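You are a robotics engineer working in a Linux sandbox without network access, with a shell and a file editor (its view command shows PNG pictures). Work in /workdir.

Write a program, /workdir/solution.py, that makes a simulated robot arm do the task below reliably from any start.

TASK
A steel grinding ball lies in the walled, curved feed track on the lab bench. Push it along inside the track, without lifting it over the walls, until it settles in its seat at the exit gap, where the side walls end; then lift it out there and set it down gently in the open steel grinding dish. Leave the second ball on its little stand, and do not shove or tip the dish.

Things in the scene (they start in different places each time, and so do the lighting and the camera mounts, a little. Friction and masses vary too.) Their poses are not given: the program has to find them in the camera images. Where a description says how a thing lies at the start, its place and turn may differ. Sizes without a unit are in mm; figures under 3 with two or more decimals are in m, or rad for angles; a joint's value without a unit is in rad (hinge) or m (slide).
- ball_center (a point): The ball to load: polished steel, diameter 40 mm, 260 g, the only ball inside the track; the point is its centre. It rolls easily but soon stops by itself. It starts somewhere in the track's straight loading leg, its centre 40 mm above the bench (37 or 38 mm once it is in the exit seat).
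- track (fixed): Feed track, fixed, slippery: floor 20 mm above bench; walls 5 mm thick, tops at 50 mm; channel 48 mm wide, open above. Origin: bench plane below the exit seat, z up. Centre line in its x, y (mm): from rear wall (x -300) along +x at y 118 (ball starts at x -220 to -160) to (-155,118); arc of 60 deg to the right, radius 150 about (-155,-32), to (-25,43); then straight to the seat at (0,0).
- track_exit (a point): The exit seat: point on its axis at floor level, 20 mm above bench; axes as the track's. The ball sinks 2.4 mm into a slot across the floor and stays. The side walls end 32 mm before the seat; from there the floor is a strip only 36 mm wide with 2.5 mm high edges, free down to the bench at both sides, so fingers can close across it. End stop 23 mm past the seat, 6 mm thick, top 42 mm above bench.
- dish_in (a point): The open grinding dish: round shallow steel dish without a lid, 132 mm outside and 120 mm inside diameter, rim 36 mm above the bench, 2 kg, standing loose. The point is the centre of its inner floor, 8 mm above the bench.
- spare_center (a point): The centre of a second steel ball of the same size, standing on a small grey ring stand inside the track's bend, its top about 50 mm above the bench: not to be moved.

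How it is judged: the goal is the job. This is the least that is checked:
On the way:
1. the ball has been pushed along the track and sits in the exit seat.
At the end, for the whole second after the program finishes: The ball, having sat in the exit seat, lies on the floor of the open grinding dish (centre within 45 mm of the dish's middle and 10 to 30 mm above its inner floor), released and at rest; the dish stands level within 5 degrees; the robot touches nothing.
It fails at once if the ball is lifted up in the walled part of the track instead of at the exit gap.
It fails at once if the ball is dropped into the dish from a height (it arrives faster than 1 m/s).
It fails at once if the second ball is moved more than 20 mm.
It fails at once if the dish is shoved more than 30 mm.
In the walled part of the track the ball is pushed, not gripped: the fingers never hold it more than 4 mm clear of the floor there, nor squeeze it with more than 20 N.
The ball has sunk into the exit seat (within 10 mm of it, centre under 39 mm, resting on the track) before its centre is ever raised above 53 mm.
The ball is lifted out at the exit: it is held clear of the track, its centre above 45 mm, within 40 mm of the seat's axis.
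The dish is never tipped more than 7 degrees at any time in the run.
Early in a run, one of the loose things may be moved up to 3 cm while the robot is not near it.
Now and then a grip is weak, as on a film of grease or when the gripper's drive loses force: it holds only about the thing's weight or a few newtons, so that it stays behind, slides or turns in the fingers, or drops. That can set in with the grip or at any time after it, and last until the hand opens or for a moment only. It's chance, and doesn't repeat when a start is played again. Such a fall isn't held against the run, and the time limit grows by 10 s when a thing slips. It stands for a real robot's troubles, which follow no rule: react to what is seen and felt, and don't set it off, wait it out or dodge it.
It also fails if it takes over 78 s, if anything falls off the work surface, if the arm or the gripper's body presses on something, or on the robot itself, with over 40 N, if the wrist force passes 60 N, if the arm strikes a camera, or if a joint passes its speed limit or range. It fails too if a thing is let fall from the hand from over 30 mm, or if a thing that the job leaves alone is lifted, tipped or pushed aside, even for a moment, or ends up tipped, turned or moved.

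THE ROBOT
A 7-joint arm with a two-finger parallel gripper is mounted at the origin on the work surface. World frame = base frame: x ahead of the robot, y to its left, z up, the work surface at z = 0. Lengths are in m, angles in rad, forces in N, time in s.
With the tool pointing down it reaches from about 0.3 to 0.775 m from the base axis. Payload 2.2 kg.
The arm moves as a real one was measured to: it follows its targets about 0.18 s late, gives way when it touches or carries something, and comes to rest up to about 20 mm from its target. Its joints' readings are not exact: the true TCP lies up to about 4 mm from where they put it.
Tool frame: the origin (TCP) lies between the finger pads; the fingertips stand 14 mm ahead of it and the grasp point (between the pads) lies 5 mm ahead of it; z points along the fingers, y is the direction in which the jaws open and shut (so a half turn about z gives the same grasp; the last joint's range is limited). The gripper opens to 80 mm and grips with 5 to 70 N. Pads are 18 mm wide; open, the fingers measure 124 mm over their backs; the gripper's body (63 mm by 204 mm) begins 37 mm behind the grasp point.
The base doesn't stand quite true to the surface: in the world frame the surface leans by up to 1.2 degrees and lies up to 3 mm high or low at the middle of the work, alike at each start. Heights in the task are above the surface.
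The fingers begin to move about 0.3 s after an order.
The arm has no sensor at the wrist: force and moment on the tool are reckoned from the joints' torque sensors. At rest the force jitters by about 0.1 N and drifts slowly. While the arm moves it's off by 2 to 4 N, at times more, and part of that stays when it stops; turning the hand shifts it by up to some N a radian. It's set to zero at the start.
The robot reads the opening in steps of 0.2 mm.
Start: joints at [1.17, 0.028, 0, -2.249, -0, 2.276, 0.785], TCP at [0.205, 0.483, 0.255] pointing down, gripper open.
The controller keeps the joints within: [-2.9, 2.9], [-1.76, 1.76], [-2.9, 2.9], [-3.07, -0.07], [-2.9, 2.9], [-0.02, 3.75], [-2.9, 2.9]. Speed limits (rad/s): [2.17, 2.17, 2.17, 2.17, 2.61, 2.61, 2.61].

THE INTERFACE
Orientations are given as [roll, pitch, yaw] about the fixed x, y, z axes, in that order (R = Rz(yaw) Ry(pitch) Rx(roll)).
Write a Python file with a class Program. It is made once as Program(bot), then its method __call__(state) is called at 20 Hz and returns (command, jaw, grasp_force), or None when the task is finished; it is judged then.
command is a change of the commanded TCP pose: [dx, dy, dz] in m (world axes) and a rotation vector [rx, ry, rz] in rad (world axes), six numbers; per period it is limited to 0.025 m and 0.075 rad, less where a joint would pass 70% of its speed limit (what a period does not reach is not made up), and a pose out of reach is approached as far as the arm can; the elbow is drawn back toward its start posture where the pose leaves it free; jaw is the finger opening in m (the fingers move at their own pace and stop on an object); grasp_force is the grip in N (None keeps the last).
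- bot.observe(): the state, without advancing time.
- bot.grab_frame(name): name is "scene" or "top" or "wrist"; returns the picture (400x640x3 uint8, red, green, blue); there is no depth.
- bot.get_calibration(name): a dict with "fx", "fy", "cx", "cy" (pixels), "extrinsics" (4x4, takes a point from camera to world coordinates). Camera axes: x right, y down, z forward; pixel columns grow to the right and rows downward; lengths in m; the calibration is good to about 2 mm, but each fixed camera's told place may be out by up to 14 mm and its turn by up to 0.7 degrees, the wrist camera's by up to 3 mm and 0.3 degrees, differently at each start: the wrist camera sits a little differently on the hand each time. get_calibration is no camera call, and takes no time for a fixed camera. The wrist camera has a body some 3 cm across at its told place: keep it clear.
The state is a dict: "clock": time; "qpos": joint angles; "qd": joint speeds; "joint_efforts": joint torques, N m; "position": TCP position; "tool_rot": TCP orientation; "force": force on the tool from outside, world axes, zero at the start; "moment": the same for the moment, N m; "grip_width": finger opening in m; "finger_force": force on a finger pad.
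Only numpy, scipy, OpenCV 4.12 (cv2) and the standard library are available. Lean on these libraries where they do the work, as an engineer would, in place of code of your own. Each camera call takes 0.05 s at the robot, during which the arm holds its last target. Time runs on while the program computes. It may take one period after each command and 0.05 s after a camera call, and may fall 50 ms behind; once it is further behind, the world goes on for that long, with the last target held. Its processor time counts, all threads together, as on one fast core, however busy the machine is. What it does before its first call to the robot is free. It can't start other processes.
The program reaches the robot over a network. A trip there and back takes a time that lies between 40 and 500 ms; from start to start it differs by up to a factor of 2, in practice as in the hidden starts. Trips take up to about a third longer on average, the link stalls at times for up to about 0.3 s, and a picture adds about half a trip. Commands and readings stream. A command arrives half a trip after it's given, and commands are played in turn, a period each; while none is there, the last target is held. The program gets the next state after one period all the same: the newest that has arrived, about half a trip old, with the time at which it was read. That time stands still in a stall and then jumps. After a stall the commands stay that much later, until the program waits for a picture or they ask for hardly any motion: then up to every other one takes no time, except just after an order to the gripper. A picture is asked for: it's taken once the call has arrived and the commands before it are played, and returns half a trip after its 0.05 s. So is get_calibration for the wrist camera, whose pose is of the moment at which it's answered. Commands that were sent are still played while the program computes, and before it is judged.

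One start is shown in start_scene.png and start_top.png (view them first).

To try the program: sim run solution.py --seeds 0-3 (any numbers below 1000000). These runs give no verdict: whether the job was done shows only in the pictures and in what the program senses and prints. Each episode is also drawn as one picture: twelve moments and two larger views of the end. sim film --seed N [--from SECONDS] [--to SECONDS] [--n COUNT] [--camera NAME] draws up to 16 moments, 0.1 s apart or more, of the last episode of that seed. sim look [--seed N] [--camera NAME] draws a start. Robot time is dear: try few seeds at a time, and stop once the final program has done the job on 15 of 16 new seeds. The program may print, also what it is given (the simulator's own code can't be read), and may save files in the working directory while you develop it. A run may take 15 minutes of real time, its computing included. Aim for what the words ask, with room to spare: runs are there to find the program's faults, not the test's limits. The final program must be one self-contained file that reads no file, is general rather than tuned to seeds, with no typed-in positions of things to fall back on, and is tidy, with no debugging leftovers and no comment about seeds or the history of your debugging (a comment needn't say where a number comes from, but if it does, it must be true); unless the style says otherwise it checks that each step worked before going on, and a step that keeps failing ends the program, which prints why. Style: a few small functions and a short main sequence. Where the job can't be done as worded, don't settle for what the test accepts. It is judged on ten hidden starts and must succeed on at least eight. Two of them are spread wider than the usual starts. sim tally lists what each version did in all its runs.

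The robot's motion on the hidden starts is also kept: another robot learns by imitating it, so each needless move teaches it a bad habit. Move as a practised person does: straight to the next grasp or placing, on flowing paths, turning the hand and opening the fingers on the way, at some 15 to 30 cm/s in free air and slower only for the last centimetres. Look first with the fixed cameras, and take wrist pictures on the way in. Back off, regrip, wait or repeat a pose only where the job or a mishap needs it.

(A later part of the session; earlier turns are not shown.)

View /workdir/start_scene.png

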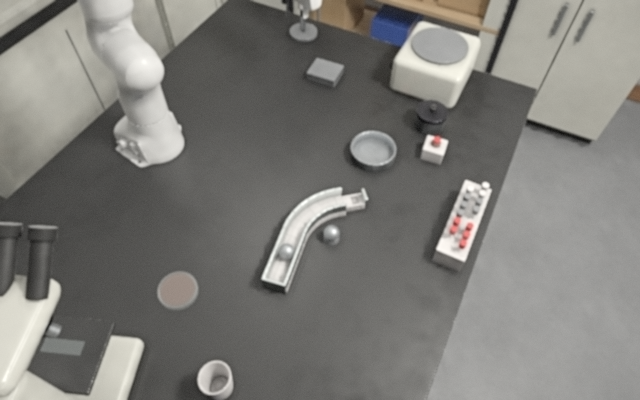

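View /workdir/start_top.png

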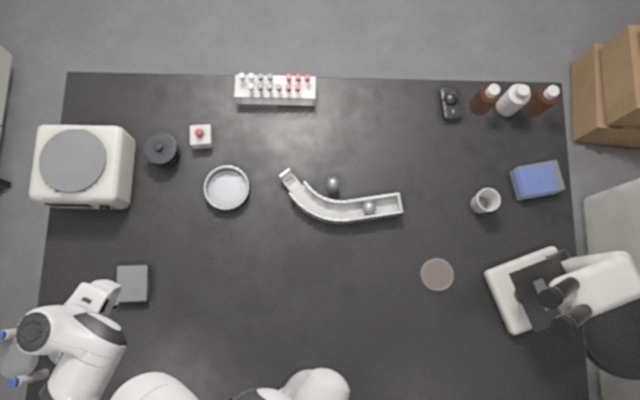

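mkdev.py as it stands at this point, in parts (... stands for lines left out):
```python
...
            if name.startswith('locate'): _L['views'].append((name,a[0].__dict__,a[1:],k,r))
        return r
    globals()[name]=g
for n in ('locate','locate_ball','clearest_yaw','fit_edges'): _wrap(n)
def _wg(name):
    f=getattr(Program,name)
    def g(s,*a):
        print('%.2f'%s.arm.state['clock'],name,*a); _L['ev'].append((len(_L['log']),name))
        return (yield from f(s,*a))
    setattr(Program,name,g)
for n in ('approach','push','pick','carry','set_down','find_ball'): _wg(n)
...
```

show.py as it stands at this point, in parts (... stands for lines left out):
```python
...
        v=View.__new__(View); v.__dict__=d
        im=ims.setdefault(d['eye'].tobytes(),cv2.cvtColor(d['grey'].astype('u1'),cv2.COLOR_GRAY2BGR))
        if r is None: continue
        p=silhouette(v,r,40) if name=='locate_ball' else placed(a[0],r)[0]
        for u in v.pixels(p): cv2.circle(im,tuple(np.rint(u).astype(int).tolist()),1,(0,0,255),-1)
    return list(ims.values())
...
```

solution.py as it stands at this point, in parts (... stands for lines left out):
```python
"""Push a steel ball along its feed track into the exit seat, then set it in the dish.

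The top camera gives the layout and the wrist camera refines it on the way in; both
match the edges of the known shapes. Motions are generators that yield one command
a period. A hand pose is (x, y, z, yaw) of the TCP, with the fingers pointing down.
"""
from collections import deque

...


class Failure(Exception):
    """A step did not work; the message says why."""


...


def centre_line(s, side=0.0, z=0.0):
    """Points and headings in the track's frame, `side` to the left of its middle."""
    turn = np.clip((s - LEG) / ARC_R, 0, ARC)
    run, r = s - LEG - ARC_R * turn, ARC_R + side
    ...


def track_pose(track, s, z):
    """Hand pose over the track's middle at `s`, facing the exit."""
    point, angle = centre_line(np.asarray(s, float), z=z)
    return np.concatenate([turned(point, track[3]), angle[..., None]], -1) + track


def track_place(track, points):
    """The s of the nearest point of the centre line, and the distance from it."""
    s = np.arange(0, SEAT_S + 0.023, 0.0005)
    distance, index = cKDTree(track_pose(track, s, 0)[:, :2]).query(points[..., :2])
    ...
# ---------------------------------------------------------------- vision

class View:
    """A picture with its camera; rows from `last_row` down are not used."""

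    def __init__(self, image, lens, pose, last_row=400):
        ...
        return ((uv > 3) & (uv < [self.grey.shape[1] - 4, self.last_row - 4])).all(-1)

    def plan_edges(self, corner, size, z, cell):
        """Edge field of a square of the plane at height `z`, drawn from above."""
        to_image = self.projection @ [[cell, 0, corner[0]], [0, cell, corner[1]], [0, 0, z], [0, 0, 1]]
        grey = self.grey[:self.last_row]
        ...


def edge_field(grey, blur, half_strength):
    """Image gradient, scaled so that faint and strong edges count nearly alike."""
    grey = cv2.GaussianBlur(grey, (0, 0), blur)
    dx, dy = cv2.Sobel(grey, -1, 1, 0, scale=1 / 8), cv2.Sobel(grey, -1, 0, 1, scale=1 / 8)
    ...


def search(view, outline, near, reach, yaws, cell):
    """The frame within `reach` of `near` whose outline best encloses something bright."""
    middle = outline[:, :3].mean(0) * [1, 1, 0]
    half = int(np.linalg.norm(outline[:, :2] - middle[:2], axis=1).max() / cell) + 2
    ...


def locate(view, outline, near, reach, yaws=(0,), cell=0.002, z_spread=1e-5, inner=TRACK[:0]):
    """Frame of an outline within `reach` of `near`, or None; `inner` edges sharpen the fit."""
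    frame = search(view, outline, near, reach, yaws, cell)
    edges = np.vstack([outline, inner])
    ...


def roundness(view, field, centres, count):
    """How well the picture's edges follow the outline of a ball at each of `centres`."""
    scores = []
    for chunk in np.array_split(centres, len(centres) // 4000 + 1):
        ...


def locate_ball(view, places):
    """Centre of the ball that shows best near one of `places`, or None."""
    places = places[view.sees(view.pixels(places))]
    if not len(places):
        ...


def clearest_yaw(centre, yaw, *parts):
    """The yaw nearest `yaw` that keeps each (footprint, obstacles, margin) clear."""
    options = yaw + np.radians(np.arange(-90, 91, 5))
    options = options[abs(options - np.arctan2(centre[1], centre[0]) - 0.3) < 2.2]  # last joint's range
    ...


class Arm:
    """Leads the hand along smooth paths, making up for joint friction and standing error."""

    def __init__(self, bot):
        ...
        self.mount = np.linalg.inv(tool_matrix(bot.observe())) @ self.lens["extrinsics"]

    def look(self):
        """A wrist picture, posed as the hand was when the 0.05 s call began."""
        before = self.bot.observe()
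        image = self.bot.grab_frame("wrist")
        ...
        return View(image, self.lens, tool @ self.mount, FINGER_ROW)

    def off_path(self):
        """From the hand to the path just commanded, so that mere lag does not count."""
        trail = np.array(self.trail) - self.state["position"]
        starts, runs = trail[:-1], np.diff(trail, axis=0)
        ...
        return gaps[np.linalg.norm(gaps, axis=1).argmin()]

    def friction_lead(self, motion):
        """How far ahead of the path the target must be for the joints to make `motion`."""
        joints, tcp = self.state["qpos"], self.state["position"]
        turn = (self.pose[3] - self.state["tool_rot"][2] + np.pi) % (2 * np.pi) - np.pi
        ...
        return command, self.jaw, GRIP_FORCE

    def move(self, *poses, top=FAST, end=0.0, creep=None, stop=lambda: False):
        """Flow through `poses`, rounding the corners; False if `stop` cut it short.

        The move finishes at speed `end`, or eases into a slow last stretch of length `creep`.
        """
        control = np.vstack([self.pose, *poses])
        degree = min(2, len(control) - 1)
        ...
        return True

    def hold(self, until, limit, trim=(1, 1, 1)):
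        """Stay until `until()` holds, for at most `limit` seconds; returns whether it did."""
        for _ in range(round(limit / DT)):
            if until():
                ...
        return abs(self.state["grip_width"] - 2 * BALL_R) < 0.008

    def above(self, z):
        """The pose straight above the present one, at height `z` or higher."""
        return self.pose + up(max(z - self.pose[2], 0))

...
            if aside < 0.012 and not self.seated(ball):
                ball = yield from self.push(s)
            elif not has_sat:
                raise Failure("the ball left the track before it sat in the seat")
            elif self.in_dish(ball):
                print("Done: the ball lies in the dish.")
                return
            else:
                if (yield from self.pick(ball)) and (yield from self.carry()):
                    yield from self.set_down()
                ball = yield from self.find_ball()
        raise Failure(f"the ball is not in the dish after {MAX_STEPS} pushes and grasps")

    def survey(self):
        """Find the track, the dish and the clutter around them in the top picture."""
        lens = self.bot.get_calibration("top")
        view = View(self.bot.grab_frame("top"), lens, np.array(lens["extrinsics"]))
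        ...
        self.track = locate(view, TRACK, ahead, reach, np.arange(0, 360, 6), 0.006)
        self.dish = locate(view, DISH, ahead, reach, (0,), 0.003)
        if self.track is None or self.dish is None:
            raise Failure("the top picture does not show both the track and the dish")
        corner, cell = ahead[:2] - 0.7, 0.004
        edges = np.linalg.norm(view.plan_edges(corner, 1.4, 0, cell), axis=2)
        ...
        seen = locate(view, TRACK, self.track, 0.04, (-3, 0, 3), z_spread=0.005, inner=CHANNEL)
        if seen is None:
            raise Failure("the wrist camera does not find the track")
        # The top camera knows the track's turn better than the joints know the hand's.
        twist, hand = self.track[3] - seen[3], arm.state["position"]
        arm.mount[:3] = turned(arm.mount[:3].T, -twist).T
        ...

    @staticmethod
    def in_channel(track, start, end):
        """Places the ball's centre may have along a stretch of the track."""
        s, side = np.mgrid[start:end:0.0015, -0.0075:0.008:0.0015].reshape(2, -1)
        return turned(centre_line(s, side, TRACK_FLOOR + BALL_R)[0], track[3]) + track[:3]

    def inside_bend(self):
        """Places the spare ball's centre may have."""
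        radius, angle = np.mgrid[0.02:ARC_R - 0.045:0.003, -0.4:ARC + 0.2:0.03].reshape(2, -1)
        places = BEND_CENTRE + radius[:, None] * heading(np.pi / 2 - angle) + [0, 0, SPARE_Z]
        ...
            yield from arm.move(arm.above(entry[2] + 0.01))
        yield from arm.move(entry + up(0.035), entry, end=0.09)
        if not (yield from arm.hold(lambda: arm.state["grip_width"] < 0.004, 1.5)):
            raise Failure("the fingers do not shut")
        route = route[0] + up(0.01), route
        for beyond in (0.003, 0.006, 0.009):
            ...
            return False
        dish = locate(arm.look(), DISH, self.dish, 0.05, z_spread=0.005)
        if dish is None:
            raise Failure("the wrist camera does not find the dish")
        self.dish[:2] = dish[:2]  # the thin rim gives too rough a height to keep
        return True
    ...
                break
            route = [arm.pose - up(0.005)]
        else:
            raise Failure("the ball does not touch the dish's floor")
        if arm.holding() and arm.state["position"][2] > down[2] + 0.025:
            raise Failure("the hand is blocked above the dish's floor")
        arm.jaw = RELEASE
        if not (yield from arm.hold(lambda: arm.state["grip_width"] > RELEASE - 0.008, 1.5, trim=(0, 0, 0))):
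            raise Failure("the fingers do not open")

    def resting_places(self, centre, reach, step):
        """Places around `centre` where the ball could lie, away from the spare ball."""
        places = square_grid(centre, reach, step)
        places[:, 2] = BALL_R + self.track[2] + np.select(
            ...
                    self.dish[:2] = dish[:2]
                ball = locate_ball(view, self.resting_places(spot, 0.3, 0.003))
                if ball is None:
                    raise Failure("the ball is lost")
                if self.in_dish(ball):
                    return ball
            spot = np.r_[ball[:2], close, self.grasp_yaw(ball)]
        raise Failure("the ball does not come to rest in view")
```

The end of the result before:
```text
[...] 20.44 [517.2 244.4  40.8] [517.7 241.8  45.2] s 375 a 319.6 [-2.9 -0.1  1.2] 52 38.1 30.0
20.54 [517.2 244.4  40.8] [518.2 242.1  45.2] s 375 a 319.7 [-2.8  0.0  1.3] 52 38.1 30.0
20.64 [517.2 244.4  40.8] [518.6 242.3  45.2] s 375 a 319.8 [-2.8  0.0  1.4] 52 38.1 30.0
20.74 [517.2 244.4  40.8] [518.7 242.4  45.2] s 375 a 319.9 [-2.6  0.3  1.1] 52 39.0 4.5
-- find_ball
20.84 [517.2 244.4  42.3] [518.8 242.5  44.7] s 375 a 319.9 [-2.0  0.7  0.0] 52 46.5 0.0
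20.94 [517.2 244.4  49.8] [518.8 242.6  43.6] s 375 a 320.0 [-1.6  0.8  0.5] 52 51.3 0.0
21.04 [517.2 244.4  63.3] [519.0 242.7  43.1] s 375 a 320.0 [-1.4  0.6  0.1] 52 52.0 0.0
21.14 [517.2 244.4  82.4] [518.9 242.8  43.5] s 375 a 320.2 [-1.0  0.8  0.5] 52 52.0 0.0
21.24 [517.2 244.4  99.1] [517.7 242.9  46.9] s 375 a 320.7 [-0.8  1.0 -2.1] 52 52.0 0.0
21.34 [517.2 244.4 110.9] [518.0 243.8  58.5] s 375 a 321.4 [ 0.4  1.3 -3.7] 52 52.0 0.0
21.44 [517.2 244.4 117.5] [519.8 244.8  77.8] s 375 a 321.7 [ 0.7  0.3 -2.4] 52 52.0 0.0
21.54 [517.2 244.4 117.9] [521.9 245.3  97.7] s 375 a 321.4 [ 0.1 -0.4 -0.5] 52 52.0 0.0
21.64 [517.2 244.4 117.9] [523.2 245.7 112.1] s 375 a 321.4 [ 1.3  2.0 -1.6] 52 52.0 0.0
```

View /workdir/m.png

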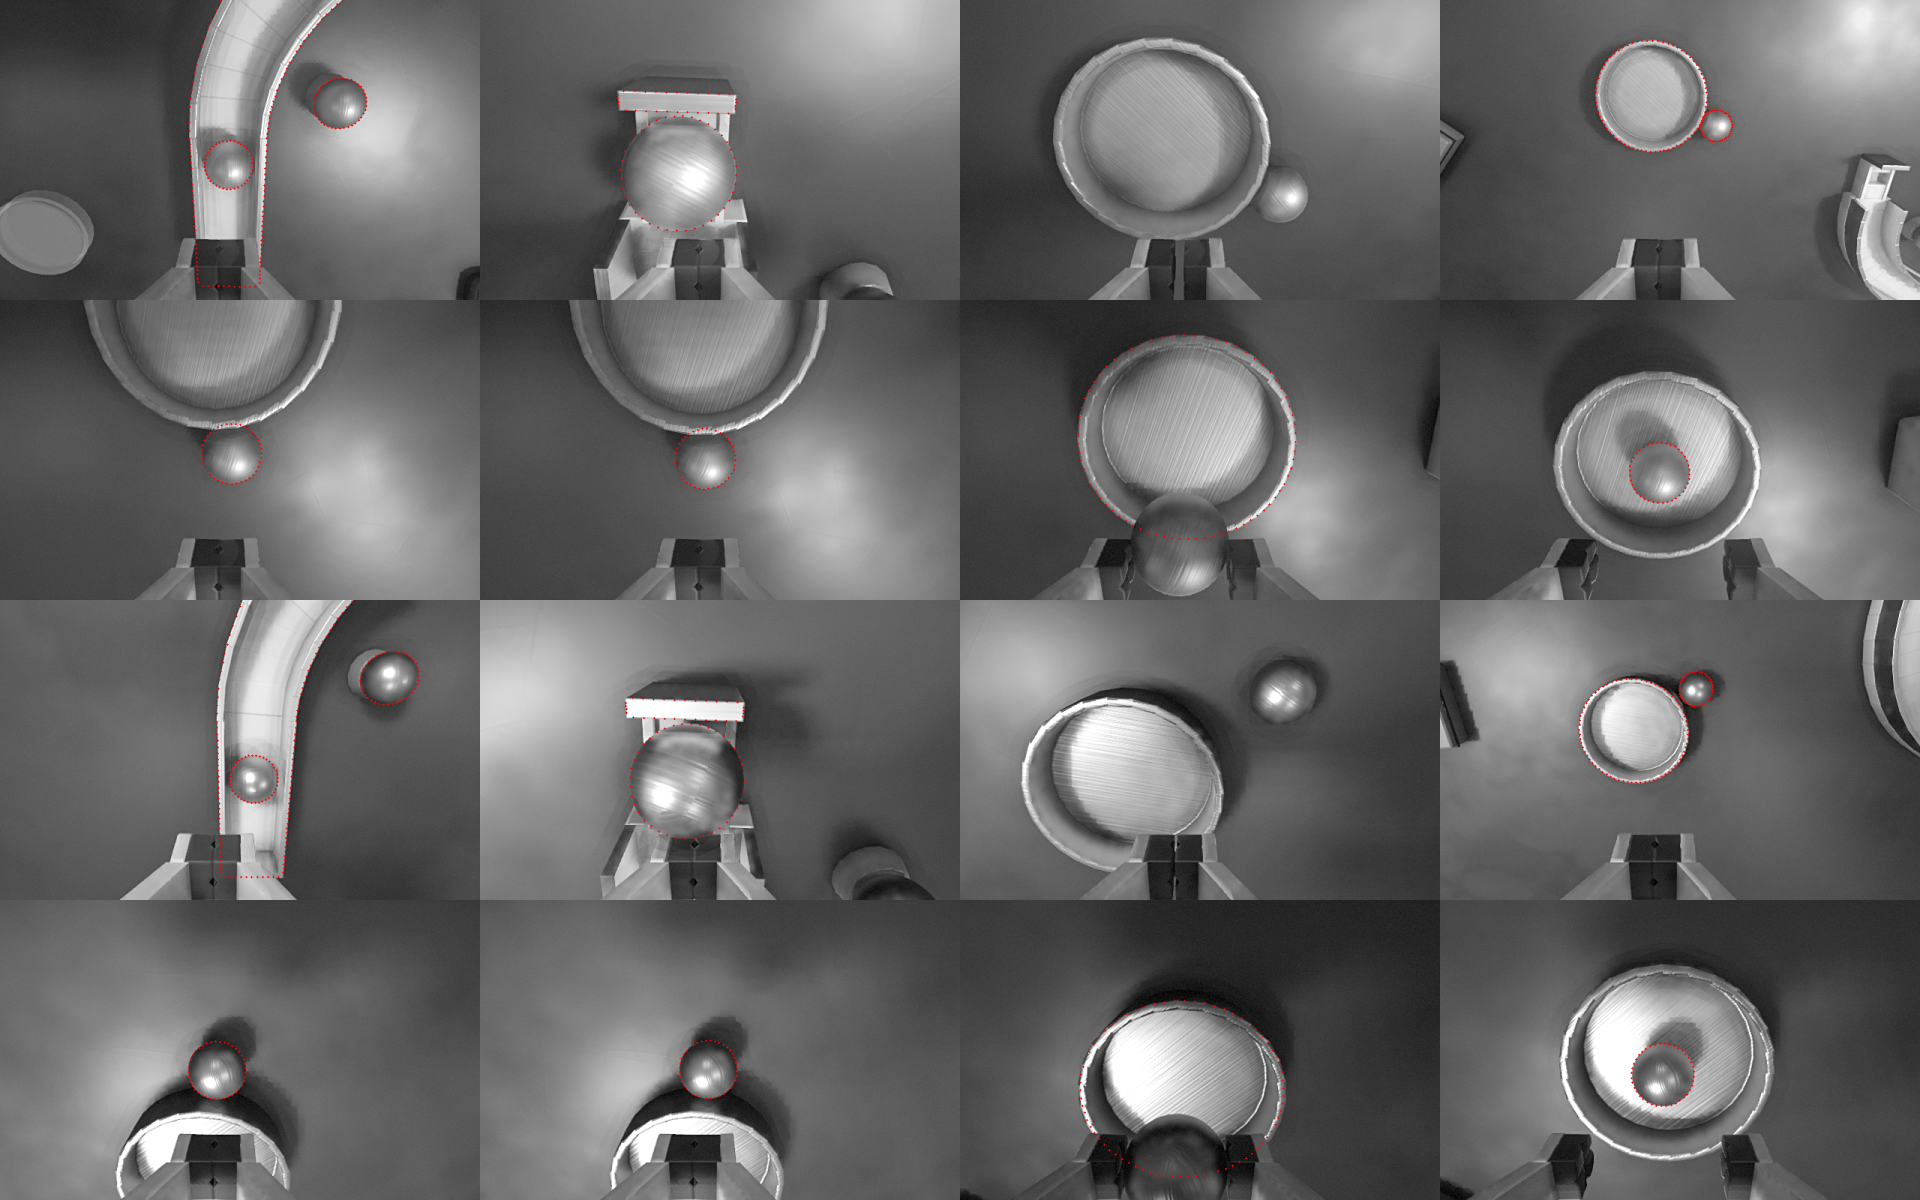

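```bash
cd /workdir; cp solution.py v1.py; cat > solution.py <<'E'
"""Push a steel ball along its feed track into the exit seat, then set it in the dish.

The top camera gives the layout and the wrist camera refines it on the way in; both
match the edges of the known shapes. Motions are generators that yield one command
a period. A hand pose is (x, y, z, yaw) of the TCP, with the fingers pointing down.
"""
from collections import deque

import cv2
import numpy as np
from scipy.interpolate import BSpline
from scipy.optimize import least_squares
from scipy.spatial import cKDTree
from scipy.spatial.transform import Rotation

cv2.setNumThreads(1)

# Things. Heights are above the bench; s runs along the track from its rear wall.
BALL_R, SPARE_Z = 0.020, 0.030
LEG, ARC_R, ARC = 0.145, 0.150, np.radians(60)
BEND_CENTRE = np.array([-0.155, -0.032, 0])
SEAT_S = LEG + ARC_R * ARC + 0.050
TRACK_FLOOR, WALL_TOP, STOP_TOP = 0.020, 0.050, 0.042
DISH_R, DISH_RIM, DISH_FLOOR = 0.066, 0.036, 0.008
ON_TRACK = 0.012  # a ball this near the centre line lies on the track's floor
SHADOW = 0.05  # edges this near the track or the dish are taken for its shadow

# Hand.
GRASP, PAD_HALF = 0.005, 0.009
OPEN, RELEASE, GRIP_FORCE = 0.062, 0.052, 30.0
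FINGER_ROW = 310  # the fingers hide the wrist picture below this row

# Arm: links as (a, d, twist in quarter turns); the angle each joint lets its target
# run ahead before it overcomes friction; the time by which it trails the quickest joints.
LINKS = [(0, 0.333, 0), (0, 0, -1), (0, 0.316, 1), (0.0825, 0, 1),
         (-0.0825, 0.384, -1), (0, 0, 1), (0.088, 0, 1)]
JOINT_SLACK = np.array([4.0, 5.0, 3.5, 7.5, 7.0, 9.0, 15.0]) / 1000
JOINT_LAG = np.array([0, 0.065, 0, 0.055, 0, 0.07, 0])
ELBOW_RETURN = 0.7  # rate at which the controller draws the third joint back to zero

# Motion: speeds, and heights of the TCP.
DT, FAST, LOWER, PUSH, SLOW, ACCEL = 0.05, 0.28, 0.16, 0.12, 0.035, 0.6
YAW_ARM = 0.2  # metres of path that one radian of turn counts for
PUSH_Z, CLEAR_Z, CARRY_Z, LOOK_Z, SEARCH_Z = 0.049, 0.076, 0.12, 0.165, 0.30
PUSH_END = SEAT_S - BALL_R - PAD_HALF + 0.001
BUMP_FORCE = 14.0
MAX_STEPS = 7


class Failure(Exception):
    """A step did not work; the message says why."""


# ---------------------------------------------------------------- shapes
# An outline is rows of (point, inward normal); a frame is (x, y, z, yaw).

def unit(vectors):
    return vectors / np.linalg.norm(vectors, axis=-1, keepdims=True)


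def apart(a, b):
    """Distance seen from above."""
    return np.linalg.norm(a[..., :2] - b[..., :2], axis=-1)


def heading(angle):
    return np.stack([np.cos(angle), np.sin(angle), 0 * angle], -1)


def up(height):
    return np.array([0, 0, height, 0.0])


def turned(points, yaw):
    c, s = np.cos(yaw), np.sin(yaw)
    return points @ np.array([[c, s, 0], [-s, c, 0], [0, 0, 1]])


def placed(points, frame):
    return turned(points[..., :3], frame[3]) + frame[:3]


def centre_line(s, side=0.0, z=0.0):
    """Points and headings in the track's frame, `side` to the left of its middle."""
    turn = np.clip((s - LEG) / ARC_R, 0, ARC)
    run, r = s - LEG - ARC_R * turn, ARC_R + side
    cos, sin = np.cos(turn), np.sin(turn)
    return np.stack([r * sin + run * cos, r * cos - run * sin, z + 0 * s], -1) + BEND_CENTRE, -turn


def side_edges(start, end, half_width, z, step=0.005):
    rows = []
    for sign in (-1, 1):
        points, angle = centre_line(np.arange(start, end, step), sign * half_width, z)
        rows.append(np.hstack([points, heading(angle - sign * np.pi / 2)]))
    return np.vstack(rows)


def end_edge(s, half_width, z, facing):
    points, angle = centre_line(np.full(11, s), np.linspace(-half_width, half_width, 11), z)
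    return np.hstack([points, facing * heading(angle)])


def ring(radius, z):
    out = heading(np.linspace(0, 2 * np.pi, 72, endpoint=False))
    return np.hstack([radius * out + [0, 0, z], -out])


def rectangle(x0, x1, half_y, step=0.005):
    return np.mgrid[x0:x1 + 1e-6:step, -half_y:half_y + 1e-6:step, 0:1].reshape(3, -1).T


TRACK = np.vstack([side_edges(0, SEAT_S - 0.033, 0.029, WALL_TOP),
                   side_edges(SEAT_S - 0.025, SEAT_S + 0.022, 0.018, 0.0225),
                   end_edge(-0.005, 0.025, WALL_TOP, 1),
                   end_edge(SEAT_S + 0.029, 0.015, STOP_TOP, -1)])
CHANNEL = side_edges(0.003, SEAT_S - 0.033, 0.024, WALL_TOP)
END_STOP = np.vstack([end_edge(SEAT_S + 0.029, 0.016, STOP_TOP, -1),
                      end_edge(SEAT_S + 0.023, 0.016, STOP_TOP, 1),
                      side_edges(SEAT_S + 0.024, SEAT_S + 0.028, 0.018, STOP_TOP, 0.0005)])
DISH = ring(DISH_R, DISH_RIM)
HAND_BODY = np.vstack([rectangle(-0.034, 0.034, 0.102, 0.017), rectangle(0.045, 0.096, 0.017, 0.017)])
OPEN_FINGERS = rectangle(-0.010, 0.010, 0.050)


def track_pose(track, s, z):
    """Hand pose over the track's middle at `s`, facing the exit."""
    point, angle = centre_line(np.asarray(s, float), z=z)
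    return np.concatenate([placed(point, track), angle[..., None] + track[3]], -1)


def track_place(track, points):
    """The s of the nearest point of the centre line, and the distance from it."""
    s = np.arange(0, SEAT_S + 0.023, 0.0005)
    distance, index = cKDTree(track_pose(track, s, 0)[:, :2]).query(points[..., :2])
    return s[index], distance


def channel_places(track, start, end):
    """Places the ball's centre may have along a stretch of the track."""
    s, side = np.mgrid[start:end:0.0015, -0.0075:0.008:0.0015].reshape(2, -1)
    return placed(centre_line(s, side, TRACK_FLOOR + BALL_R - 0.002)[0], track)


def bend_places(track):
    """Places the spare ball's centre may have."""
    radius, angle = np.mgrid[0.02:ARC_R - 0.045:0.003, -0.4:ARC + 0.2:0.03].reshape(2, -1)
    return placed(BEND_CENTRE + radius[:, None] * heading(np.pi / 2 - angle) + [0, 0, SPARE_Z], track)


def clearest_yaw(centre, yaw, *parts):
    """The yaw nearest `yaw` that keeps each (footprint, obstacles, margin) clear."""
    options = yaw + np.radians(np.arange(-90, 91, 5))
    options = options[abs(options - np.arctan2(centre[1], centre[0]) - 0.785) < 2.5]  # last joint's range
    cost = 0.005 * abs(options - yaw)
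    for footprint, obstacles, margin in parts:
        points = np.array([turned(footprint, option)[:, :2] + centre[:2] for option in options])
        gaps = cKDTree(obstacles[:, :2]).query(points, distance_upper_bound=margin)[0].min(1)
        cost += np.maximum(margin - gaps, 0)
    return options[cost.argmin()]


# ---------------------------------------------------------------- vision

class View:
    """A picture with its camera; rows from `last_row` down are not used."""

    def __init__(self, image, lens, pose, last_row=None):
        self.grey = cv2.cvtColor(image[:last_row], cv2.COLOR_RGB2GRAY).astype(np.float32)
        self.eye, self.focal = pose[:3, 3], lens["fx"]
        matrix = [[lens["fx"], 0, lens["cx"]], [0, lens["fy"], lens["cy"]], [0, 0, 1]]
        self.projection = matrix @ np.linalg.inv(pose)[:3]

    def pixels(self, points):
        h = points @ self.projection[:, :3].T + self.projection[:, 3]
        return h[..., :2] / h[..., 2:]

    def sees(self, uv):
        return ((uv > 3) & (uv < np.array(self.grey.shape[::-1]) - 4)).all(-1)

    def onto(self, points, z):
        """Where the lines of sight through `points` meet the plane at height `z`."""
        rays = points - self.eye
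        return self.eye + rays * (z - self.eye[2]) / rays[..., 2:]

    def plan_edges(self, corner, size, z, cell):
        """Edge field of a square of the plane at height `z`, drawn from above."""
        to_image = self.projection @ [[cell, 0, corner[0]], [0, cell, corner[1]], [0, 0, z], [0, 0, 1]]
        plan, seen = (cv2.warpPerspective(image, to_image, (int(size / cell),) * 2,
                                          flags=cv2.INTER_LINEAR | cv2.WARP_INVERSE_MAP)
                      for image in (self.grey, np.ones_like(self.grey)))
        return edge_field(plan, 0.8, 5) * (cv2.erode(seen, np.ones((7, 7)))[..., None] > 0.99)


def edge_field(grey, blur, half_strength):
    """Image gradient, scaled so that faint and strong edges count nearly alike."""
    grey = cv2.GaussianBlur(grey, (0, 0), blur)
    dx, dy = cv2.Sobel(grey, -1, 1, 0, scale=1 / 8), cv2.Sobel(grey, -1, 0, 1, scale=1 / 8)
    strength = cv2.magnitude(dx, dy) + half_strength
    return cv2.merge([dx / strength, dy / strength])


def sample(image, uv):
    return cv2.remap(image, uv.astype(np.float32), None, cv2.INTER_LINEAR)


def search(view, outline, near, reach, turns, cell):
    """The frame within `reach` of `near` whose outline best encloses something bright."""
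    middle = outline[:, :3].mean(0) * [1, 1, 0]
    centre, z = placed(middle, near), near[2] + np.median(outline[:, 2])
    half = int(apart(outline, middle).max() / cell) + 2
    field = view.plan_edges(centre[:2] - reach - half * cell, 2 * (reach + half * cell), z, cell)
    found = []
    for yaw in near[3] + np.radians(turns):
        frame = np.r_[centre - turned(middle, yaw), yaw]
        cells = (view.onto(placed(outline, frame), z) - centre)[:, :2] / cell
        column, row = (np.rint(cells).astype(int) + half).clip(0, 2 * half).T
        template = np.zeros((2 * half + 1, 2 * half + 1, 2), np.float32)
        np.add.at(template, (row, column), turned(outline[:, 3:], yaw)[:, :2])
        _, score, _, at = cv2.minMaxLoc(cv2.matchTemplate(field, template, cv2.TM_CCORR))
        found.append((score, frame + np.r_[cell * np.array(at) - reach, 0, 0]))
    return max(found, key=lambda f: f[0])[1]


def nearest_edges(view, edges, frame, reach, outer):
    """The edge within `reach` pixels across each model point: where, its normal, whether found."""
    uv = view.pixels(placed(edges, frame))
    inward = unit(view.pixels(placed(edges[:, :3] + 1e-4 * edges[:, 3:], frame)) - uv)
    offsets = np.arange(-reach, reach + 0.1, 0.25)
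    lines, step = uv[:, None] + offsets[:, None] * inward[:, None], 0.7 * inward[:, None]
    grey = cv2.GaussianBlur(view.grey, (0, 0), 0.8)
    rise = sample(grey, lines + step) - sample(grey, lines - step)
    strength = abs(rise) * np.where(outer[:, None] & (rise < 0), 0.3, 1)  # mostly brighter inside
    each, peak = np.arange(len(uv)), (strength * np.exp(-0.5 * (offsets / reach) ** 2)).argmax(1)
    found = view.sees(uv) & (strength[each, peak] > 3) & (abs(offsets[peak]) < reach)
    return lines[each, peak][found], inward[found], found


def locate(view, outline, near, reach, turns=(0,), cell=0.002, z_spread=0.005, inner=TRACK[:0]):
    """Frame of an outline within `reach` of `near`, or None; `inner` edges sharpen the fit."""
    frame = start = search(view, outline, near, reach, turns, cell)
    edges, spread = np.vstack([outline, inner]), np.array([0.01, 0.01, z_spread, 0.02])
    outer = np.arange(len(edges)) < len(outline)
    cell_pixels = cell * view.focal / (view.eye[2] - near[2] - outline[0, 2])
    for pixels in (round(1.5 * cell_pixels + 2), 4, 3):
        hits, inward, found = nearest_edges(view, edges, frame, pixels, outer)
        if len(hits) < 12:
            return None

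        def misfit(x):
            gaps = np.sum((view.pixels(placed(edges[found], x)) - hits) * inward, 1)
            return np.r_[gaps, (x - start) / spread]

        frame = least_squares(misfit, frame, loss="soft_l1", f_scale=0.7, x_scale=spread, max_nfev=6).x
    fitting = np.sum((abs(misfit(frame)[:-4]) < 1.5) & outer[found])
    return frame if fitting > 0.4 * view.sees(view.pixels(placed(outline, frame))).sum() else None


def silhouette(view, centres, count):
    """Points of the outline that balls at `centres` show the camera."""
    ray = (centres - view.eye)[..., None, :]
    squeeze = (BALL_R / np.linalg.norm(ray, axis=-1, keepdims=True)) ** 2
    first = unit(np.cross(ray, [1, 0, 0]))
    angle = np.linspace(0, 2 * np.pi, count, endpoint=False)[:, None]
    out = np.cos(angle) * first + np.sin(angle) * np.cross(unit(ray), first)
    return view.eye + ray * (1 - squeeze) + BALL_R * np.sqrt(1 - squeeze) * out


def roundness(view, field, centres, count):
    """How well the picture's edges follow the outline of a ball at each of `centres`."""
    scores = []
    for chunk in np.array_split(centres, len(centres) // 4000 + 1):
        uv = view.pixels(silhouette(view, chunk, count))
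        out, edge = unit(uv - uv.mean(1, keepdims=True)), sample(field, uv)
        across = abs(edge[..., 0] * out[..., 0] + edge[..., 1] * out[..., 1])
        along = abs(edge[..., 0] * out[..., 1] - edge[..., 1] * out[..., 0])
        seen = view.sees(uv)
        scores.append(np.sum((across - along) * seen, 1) / np.maximum(seen.sum(1), 0.8 * count))
    return np.concatenate(scores)


def locate_ball(view, places):
    """Centre of the ball that shows best near one of `places`, or None."""
    places = places[view.sees(view.pixels(places))]
    if not len(places):
        return None
    pixel = np.median(np.linalg.norm(places - view.eye, axis=1)) / view.focal
    soft, sharp = edge_field(view.grey, max(1, 0.0006 / pixel), 2), edge_field(view.grey, 0.8, 3)
    scores, found = roundness(view, soft, places, 24), []
    for _ in range(5):  # shadows and highlights are round too, but their edges are soft
        centre = places[scores.argmax()]
        scores[apart(places, centre) < 0.003] = -1
        for field, aside, deeper in (soft, 0.002, 0.006), (soft, 0.0008, 0.003), (sharp, 0.0004, 0.0015):
            dx, dy, depth = np.mgrid[-aside:aside:5j, -aside:aside:5j, -deeper:deeper:5j].reshape(3, -1, 1)
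            near = centre + dx * [1, 0, 0] + dy * [0, 1, 0] + depth * unit(centre - view.eye)
            fine = roundness(view, field, near, 48)
            centre = near[fine.argmax()]
        found.append((fine.max(), centre))
    score, centre = max(found, key=lambda f: f[0])
    return centre if score > 0.38 else None


# ---------------------------------------------------------------- motion

def tool_matrix(state):
    matrix = np.eye(4)
    matrix[:3, :3] = Rotation.from_euler("xyz", state["tool_rot"]).as_matrix()
    matrix[:3, 3] = state["position"]
    return matrix


def jacobian(joints, tcp):
    frame, columns = np.eye(4), []
    for (a, d, twist), angle in zip(LINKS, joints):
        c, s, straight = np.cos(angle), np.sin(angle), 1 - abs(twist)
        frame = frame @ [[c, -s, 0, a], [s * straight, c * straight, -twist, -d * twist],
                         [s * twist, c * twist, straight, d * straight], [0, 0, 0, 1]]
        columns.append(frame[:3, 2:].T)
    axes, origins = np.transpose(columns, (1, 0, 2))
    return np.hstack([np.cross(axes, tcp - origins), axes]).T


class Arm:
    """Leads the hand along smooth paths, making up for joint friction and standing error."""

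    def __init__(self, bot):
        self.bot, self.state = bot, bot.observe()
        self.pose = np.r_[self.state["position"], self.state["tool_rot"][2]]
        self.trail = deque([self.pose[:3]] * 2, maxlen=16)
        self.speed, self.jaw, self.last_clock = 0.0, self.state["grip_width"], -1.0
        self.slack, self.lead = np.zeros(7), np.zeros(6)
        self.lens = bot.get_calibration("wrist")
        self.mount = np.linalg.inv(tool_matrix(bot.observe())) @ self.lens["extrinsics"]

    def look(self):
        """A wrist picture, posed as the hand was when the 0.05 s call began."""
        before = self.bot.observe()
        image = self.bot.grab_frame("wrist")
        self.state = self.bot.observe()
        back = 0.05 / max(self.state["clock"] - before["clock"], 0.05)
        tool = (1 - back) * tool_matrix(self.state) + back * tool_matrix(before)
        return View(image, self.lens, tool @ self.mount, FINGER_ROW)

    def off_path(self):
        """From the hand to the path just commanded, so that mere lag does not count."""
        trail = np.array(self.trail) - self.state["position"]
        starts, runs = trail[:-1], np.diff(trail, axis=0)
        share = -np.sum(starts * runs, 1) / (np.sum(runs * runs, 1) + 1e-12)
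        gaps = starts + share.clip(0, 1)[:, None] * runs
        return gaps[np.linalg.norm(gaps, axis=1).argmin()]

    def friction_lead(self, motion):
        """How far ahead of the path the target must be for the joints to make `motion`."""
        joints, tcp = self.state["qpos"], self.state["position"]
        turn = (self.pose[3] - self.state["tool_rot"][2] + np.pi) % (2 * np.pi) - np.pi
        joints = joints + np.linalg.pinv(jacobian(joints, tcp)) @ np.r_[self.pose[:3] - tcp, 0, 0, turn]
        matrix = jacobian(joints, self.pose[:3])
        elbow = -ELBOW_RETURN * DT * joints * (np.arange(7) == 2)
        travel = elbow + np.linalg.pinv(matrix) @ (motion - matrix @ elbow)
        self.slack = np.clip(self.slack + 2 * travel, -JOINT_SLACK, JOINT_SLACK)
        return matrix @ (self.slack + JOINT_LAG * travel / DT)

    def step(self, pose, trim=(1, 1, 1)):
        """The command for one period; `trim` picks the axes on which errors are worked off."""
        motion = np.r_[pose[:3] - self.pose[:3], 0, 0, pose[3] - self.pose[3]]
        fresh, self.last_clock = self.state["clock"] > self.last_clock, self.state["clock"]
        if fresh and np.linalg.norm(self.state["force"]) < BUMP_FORCE / 2:
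            motion[:3] += 0.07 * self.off_path().clip(-0.01, 0.01) * trim
            motion[3:5] += 0.03 * np.cross(tool_matrix(self.state)[:3, 2], [0, 0, -1])[:2]
        lead = self.friction_lead(motion)
        command, self.lead, self.pose = motion + lead - self.lead, lead, pose
        self.trail.append(pose[:3])
        return command, self.jaw, GRIP_FORCE

    def move(self, *poses, top=FAST, end=0.0, creep=None, stop=lambda: False):
        """Flow through `poses`, rounding the corners; False if `stop` cut it short.

        The move finishes at speed `end`, or eases into a slow last stretch of length `creep`.
        """
        control = np.vstack([self.pose, *poses])
        degree = min(2, len(control) - 1)
        knots = np.r_[[0] * degree, np.linspace(0, 1, len(control) - degree + 1), [1] * degree]
        path = BSpline(knots, control, degree)(np.linspace(0, 1, 300))
        runs = np.diff(path, axis=0)
        length = np.r_[0, np.maximum(np.linalg.norm(runs[:, :3], axis=1), YAW_ARM * abs(runs[:, 3])).cumsum()]
        done = 0.0
        while done < length[-1] - 1e-6:
            if stop():
                self.speed = 0.0
                return False
            left = length[-1] - done
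            self.speed = min(top, self.speed + ACCEL * DT, np.sqrt(end ** 2 + 1.5 * ACCEL * left),
                             top if creep is None else SLOW + 2.5 * max(left - creep, 0))
            done += self.speed * DT
            yield self.step(np.array([np.interp(done, length, axis) for axis in path.T]))
        self.speed = min(self.speed, end)
        return True

    def hold(self, until, limit, trim=(1, 1, 1)):
        """Stay until `until()` holds, for at most `limit` seconds; returns whether it did."""
        for _ in range(round(limit / DT)):
            if until():
                return True
            self.speed = 0.0
            if self.still():
                self.trail.extend([self.pose[:3]] * 3)
            yield self.step(self.pose, trim)
        return until()

    def above(self, z):
        """The pose straight above the present one, at height `z` or higher."""
        return self.pose + up(max(z - self.pose[2], 0))

    def within(self, distance):
        return np.linalg.norm(self.state["position"] - self.pose[:3]) < distance

    def still(self):
        """Whether the TCP has all but stopped."""
        velocity = jacobian(self.state["qpos"], self.state["position"])[:3] @ self.state["qd"]
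        return np.linalg.norm(velocity) < 0.012

    def bumped(self):
        return np.linalg.norm(self.state["force"]) > BUMP_FORCE

    def empty(self):
        return abs(self.state["grip_width"] - 2 * BALL_R) > 0.008


# ---------------------------------------------------------------- the job

class Program:
    def __init__(self, bot):
        self.bot, self.arm = bot, Arm(bot)
        self.track = self.dish = self.spare = self.clutter = None
        self.job = self.run()

    def __call__(self, state):
        self.arm.state = state
        try:
            return next(self.job, None)
        except Failure as reason:
            print(f"Stopped: {reason}.")
            return None

    def run(self):
        """Do whichever step the ball's place calls for, until it lies in the dish."""
        self.survey()
        ball = yield from self.approach()
        has_sat = False
        for _ in range(MAX_STEPS):
            has_sat |= self.seated(ball)
            if self.on_track(ball) and not self.seated(ball):
                ball = yield from self.push(ball)
            elif not has_sat:
                raise Failure("the ball left the track before it sat in the seat")
            else:
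                if (yield from self.pick(ball)):
                    yield from self.deliver(hang=self.arm.state["position"][2] - ball[2])
                ball = yield from self.find_ball()
                if self.in_dish(ball):
                    print("Done: the ball lies in the dish.")
                    return
        raise Failure(f"the ball is not in the dish after {MAX_STEPS} pushes and grasps")

    def on_track(self, points):
        return track_place(self.track, points)[1] < ON_TRACK

    def seated(self, ball):
        return self.on_track(ball) and abs(track_place(self.track, ball)[0] - SEAT_S) < 0.006

    def in_dish(self, points):
        return apart(points, self.dish) < DISH_R - 0.01

    def survey(self):
        """Find the track, the dish and the clutter around them in the top picture."""
        lens = self.bot.get_calibration("top")
        view = View(self.bot.grab_frame("top"), lens, np.array(lens["extrinsics"]))
        ahead, reach = np.array([0.5, 0, 0, 0]), 0.55  # the arm's working area
        self.track = locate(view, TRACK, ahead, reach, np.arange(0, 360, 6), cell=0.006, z_spread=1e-5)
        self.dish = locate(view, DISH, ahead, reach, cell=0.003, z_spread=1e-5)
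        if self.track is None or self.dish is None:
            raise Failure("the top picture does not show both the track and the dish")
        self.track[3] = (self.track[3] + np.pi) % (2 * np.pi) - np.pi
        corner, cell = ahead[:2] - 0.7, 0.004
        edges = np.linalg.norm(view.plan_edges(corner, 1.4, 0, cell), axis=2)
        points = np.argwhere(edges.T > 0.55) * cell + corner
        self.clutter = points[(track_place(self.track, points)[1] > 0.029 + SHADOW)
                              & (apart(points, self.dish) > DISH_R + SHADOW)]

    def approach(self):
        """Fly in over the loading leg, shutting the fingers; refine the layout and find the ball."""
        arm = self.arm
        arm.jaw = 0.0
        route = track_pose(self.track, 0.17, LOOK_Z + 0.05), track_pose(self.track, 0.10, LOOK_Z)
        yield from arm.move(*route, end=0.06)
        for _ in range(3):
            view = arm.look()
            seen = locate(view, TRACK, self.track, 0.04, (-3, 0, 3), inner=CHANNEL)
            ball = None if seen is None else locate_ball(view, channel_places(seen, BALL_R, LEG + 0.06))
            if ball is not None:
                break
            yield from arm.move(arm.pose + up(0.03))
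        else:
            raise Failure("the wrist camera does not find the track with the ball in its loading leg")
        spare = locate_ball(view, bend_places(seen))
        self.spare = bend_places(seen) if spare is None else spare[None]
        # The top camera knows the track's turn better than the joints know the hand's.
        twist, hand = self.track[3] - seen[3], arm.state["position"]
        arm.mount[:3] = turned(arm.mount[:3].T, -twist).T
        shift = np.r_[hand + turned(seen[:3] - hand, twist) - self.track[:3], 0]
        self.track, self.dish, self.clutter = self.track + shift, self.dish + shift, self.clutter + shift[:2]
        return hand + turned(ball - hand, twist)

    def push(self, ball):
        """Dip the shut fingers in behind the ball and push it into the seat; returns where it then is."""
        arm, s = self.arm, track_place(self.track, ball)[0]
        arm.jaw = 0.0
        start = max(s - BALL_R - PAD_HALF - 0.016, (s - BALL_R) / 2)
        line = track_pose(self.track, np.linspace(start, PUSH_END, 24), PUSH_Z)
        entry = line[0] + up(CLEAR_Z - PUSH_Z)
        yield from arm.move(entry + up(0.035), entry, end=0.09)
        if not (yield from arm.hold(lambda: arm.state["grip_width"] < 0.004, 1.5)):
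            raise Failure("the fingers do not shut")
        route = line[0] + up(0.01), line
        for beyond in (0.003, 0.006, 0.009):
            if not (yield from arm.move(*route, top=PUSH, creep=0, stop=arm.bumped)):
                break
            yield from arm.hold(lambda: arm.within(0.004) or (arm.within(0.008) and arm.still()), 0.8)
            view = arm.look()
            by_stop = locate(view, END_STOP, self.track, 0.012, cell=0.001)
            if by_stop is not None:
                self.track[:3] = by_stop[:3]
            ball = locate_ball(view, channel_places(self.track, SEAT_S - 0.03, SEAT_S + 0.008))
            if ball is None:
                break
            if self.seated(ball):
                return ball
            route = [track_pose(self.track, PUSH_END + beyond, PUSH_Z)]
        return (yield from self.find_ball())

    def grasp_yaw(self, ball):
        """Across the strip at the seat; elsewhere wherever the fingers and the hand have room."""
        if self.on_track(ball):
            return self.track[3] - ARC
        low = np.vstack([placed(TRACK, self.track)[:, :2], placed(DISH, self.dish)[:, :2], self.clutter])
        return clearest_yaw(ball, self.arm.pose[3], (HAND_BODY, self.clutter, 0.02),
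                            (OPEN_FINGERS, low, 0.015), (OPEN_FINGERS, self.spare, BALL_R + 0.02))

    def pick(self, ball):
        """Open the fingers on the way, come down over the ball and grip it; False if that fails."""
        arm = self.arm
        grip = np.r_[ball, self.grasp_yaw(ball)] + up(GRASP - 0.002)
        over = grip + up(self.track[2] + CLEAR_Z - grip[2])
        if arm.pose[2] < over[2] - 0.01:  # the fingers must leave the channel before they spread
            yield from arm.move(arm.above(over[2] - 0.02), end=0.09)
            arm.jaw = OPEN
            yield from arm.move(arm.above(over[2] + 0.003), over + up(0.005), over - up(0.005), top=0.09, end=0.06)
            yield from arm.hold(lambda: arm.state["grip_width"] > 0.005, 1.0)
        else:
            arm.jaw = OPEN
            yield from arm.hold(lambda: arm.state["grip_width"] > 0.02, 1.0)
            yield from arm.move(over + up(0.02), over, end=0.1)
        if not (yield from arm.move(grip, creep=0, stop=arm.bumped)):
            return False
        if not (yield from arm.hold(lambda: arm.within(0.005), 1.5)):
            return False
        arm.jaw = 0.0
        yield from arm.hold(lambda: arm.state["finger_force"] > GRIP_FORCE / 2, 1.2)
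        if arm.empty():
            arm.jaw = OPEN
            yield from arm.hold(lambda: arm.state["grip_width"] > OPEN - 0.005, 1.2)
            return False
        return True

    def deliver(self, hang):
        """Carry the ball, held `hang` below the TCP, to the dish; gives up if it slips out."""
        arm = self.arm
        yaw = clearest_yaw(self.dish, arm.pose[3], (HAND_BODY, self.clutter, 0.03))
        over = np.r_[self.dish[:3], yaw] + up(CARRY_Z)
        lift = arm.above(over[2] + 0.005)
        nearly = over + 0.3 * (lift - over) * [1, 1, 1, 0]
        if not (yield from arm.move((arm.pose + lift) / 2, lift, nearly, over, end=0.05, stop=arm.empty)):
            arm.jaw = OPEN
            return
        if not self.see_dish(arm.look()):
            view = yield from self.look_from(over + up(0.04))
            if not self.see_dish(view):
                raise Failure("the wrist camera does not find the dish")
        yaw = clearest_yaw(self.dish, yaw, (HAND_BODY, self.clutter, 0.012))
        yield from self.set_down(np.r_[self.dish[:3], yaw] + up(DISH_FLOOR + BALL_R + hang))

    def see_dish(self, view):
        """Update where the dish stands; its thin rim gives too rough a height to keep."""
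        dish = locate(view, DISH, self.dish, 0.05)
        if dish is not None:
            self.dish[:2] = dish[:2]
        return dish is not None

    def set_down(self, touch):
        """Lower the ball until the floor, expected at `touch`, holds the hand back; then let go."""
        arm = self.arm
        route = touch + up(0.055), touch + up(0.025), touch - up(0.006)
        for _ in range(4):
            yield from arm.move(*route, top=LOWER, creep=0.018, stop=lambda: arm.bumped() or arm.empty())
            yield from arm.hold(arm.still, 0.6, trim=(1, 1, 0))
            if arm.state["position"][2] > arm.pose[2] + 0.004 or arm.empty():
                break
            route = [arm.pose - up(0.005)]
        else:
            raise Failure("the ball does not touch the dish's floor")
        if not arm.empty() and arm.state["position"][2] > touch[2] + 0.02:
            raise Failure("the hand is blocked above the dish's floor")
        arm.jaw = RELEASE
        if not (yield from arm.hold(lambda: arm.state["grip_width"] > RELEASE - 0.008, 1.5, trim=(0, 0, 0))):
            raise Failure("the fingers do not open")

    def look_from(self, pose):
        """Go to `pose`, let the hand come nearly to rest and take a wrist picture."""
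        yield from self.arm.move(pose)
        yield from self.arm.hold(lambda: self.arm.within(0.01) and self.arm.still(), 0.6)
        return self.arm.look()

    def resting_places(self, centre, reach, step):
        """Places around `centre` where the ball could lie, away from the spare ball."""
        places = rectangle(-reach, reach, reach, step) + [centre[0], centre[1], self.track[2] + BALL_R]
        places[:, 2] += np.select([self.in_dish(places), self.on_track(places)], [DISH_FLOOR, TRACK_FLOOR])
        return places[cKDTree(self.spare[:, :2]).query(places[:, :2])[0] > 0.035]

    def find_ball(self):
        """Rise and look for the ball below the hand; follow it if it has rolled off."""
        height = self.track[2] + CARRY_Z
        spot = self.arm.above(height)
        for _ in range(4):
            view = yield from self.look_from(spot)
            self.see_dish(view)
            ball = locate_ball(view, self.resting_places(spot, 0.08, 0.002))
            if ball is None:
                ball = yield from self.search_bench()
            elif self.seated(ball) or apart(ball, spot) < 0.01:
                return ball
            if self.in_dish(ball):
                return ball
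            spot = np.r_[ball[:2], height, self.grasp_yaw(ball)]
        raise Failure("the ball does not come to rest in view")

    def search_bench(self):
        """Look for a dropped ball from high up: first here, then all around."""
        here = self.arm.above(SEARCH_Z)
        for dx, dy in (0, 0), (0.2, 0), (0, 0.2), (-0.2, 0), (0, -0.2):
            spot = here + [dx, dy, 0, 0]
            radius = np.hypot(*spot[:2])
            spot[:2] *= np.clip(radius, 0.33, 0.72) / radius
            view = yield from self.look_from(spot)
            self.see_dish(view)
            ball = locate_ball(view, self.resting_places(spot, 0.33, 0.003))
            if ball is not None:
                return ball
        raise Failure("the ball is lost")
E
sed -i "s/for n in ('locate','locate_ball','clearest_yaw','fit_edges')/for n in ('locate','locate_ball','clearest_yaw')/; s/'carry',/'deliver',/; s/def g(s,\*a):/def g(s,*a,**k):/; s/yield from f(s,\*a))/yield from f(s,*a,**k))/; s/,name,\*a); _L/,name,*a,k or ''); _L/" mkdev.py
sed -i "s/'carry'/'deliver'/g" hook.txt summ.py; sed -i 's/placed(a\[0\],r)\[0\]/placed(a[0],r)/' show.py
python3 - <<'E'
import pickle,glob
from solution import *
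np.set_printoptions(precision=1,suppress=True,linewidth=200,floatmode='fixed')
for f in sorted(glob.glob('d/r*.pk')):
  V=pickle.load(open(f,'rb'))['views']
  for name,d,a,k,r in V:
    v=View.__new__(View); v.__dict__=d; v.grey=v.grey[:d['last_row']]
    if name=='locate' and k.get('cell')==.001:
        out=[]
        for dz in (-.005,0,.005):
            x=locate(v,END_STOP,a[1]+[.004,-.003,dz,0],.012,cell=.001)
            b=None if x is None else locate_ball(v,channel_places(x,SEAT_S-.03,SEAT_S+.008))
            out.append(None if b is None else (str(x[:3]*1e3),str(turned(b-x[:3],ARC-x[3])*1e3)))
        print(f,*out)
E
```

```text
d/r10225.pk ('[704.4 -76.3  -3.9]', '[-0.3 -0.3 36.6]') ('[704.4 -76.3  -3.8]', '[-0.3 -0.3 36.6]') ('[704.4 -76.3  -3.9]', '[-0.3 -0.3 36.6]')
d/r10227.pk ('[628.0 177.6  -4.3]', '[-4.2 -1.2 38.0]') ('[630.2 176.9   1.7]', '[-0.8  0.1 36.7]') ('[630.2 176.9   1.7]', '[-1.1  0.4 36.0]')
d/r10228.pk ('[708.1 127.2  -3.2]', '[ 0.2 -1.4 37.3]') ('[708.1 127.3  -3.2]', '[ 0.2 -1.4 37.3]') ('[709.8 126.6   2.2]', '[-1.1 -0.3 32.1]')
d/r12747.pk ('[614.4 -69.6  -2.3]', '[ 0.0 -0.3 37.3]') ('[614.4 -69.6  -2.2]', '[ 0.0 -0.3 37.3]') ('[614.3 -69.5  -2.2]', '[-0.1 -0.4 37.3]')
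d/r12748.pk ('[646.2  26.8  -0.1]', '[-0.5 -0.8 36.7]') ('[646.2  26.8  -0.1]', '[-0.5 -0.8 36.7]') ('[646.2  26.8  -0.1]', '[-0.5 -0.8 36.7]')
d/r6583.pk ('[614.5 -70.2  -6.4]', '[ 0.5  0.8 41.4]') ('[614.7 -69.3  -2.0]', '[ 0.0 -0.0 37.3]') ('[614.7 -69.3  -2.0]', '[ 0.0 -0.0 37.3]')
d/r6586.pk None ('[555.8 -54.7  -2.9]', '[ 0.1 -0.2 37.3]') ('[555.8 -54.5  -2.8]', '[ 0.0 -0.4 37.3]')
d/r6589.pk ('[602.4 173.3   1.5]', '[-4.7  2.7 29.5]') ('[602.4 173.3   1.5]', '[-0.1 -0.4 37.3]') ('[602.0 173.2   0.1]', '[-4.5  2.8 30.8]')
d/r6590.pk ('[704.0 -75.6  -5.2]', '[-9.8  3.5 41.2]') ('[704.3 -75.8  -4.4]', '[-9.7  3.7 40.5]') ('[704.5 -76.0  -3.7]', '[-9.8  3.9 39.9]')
```

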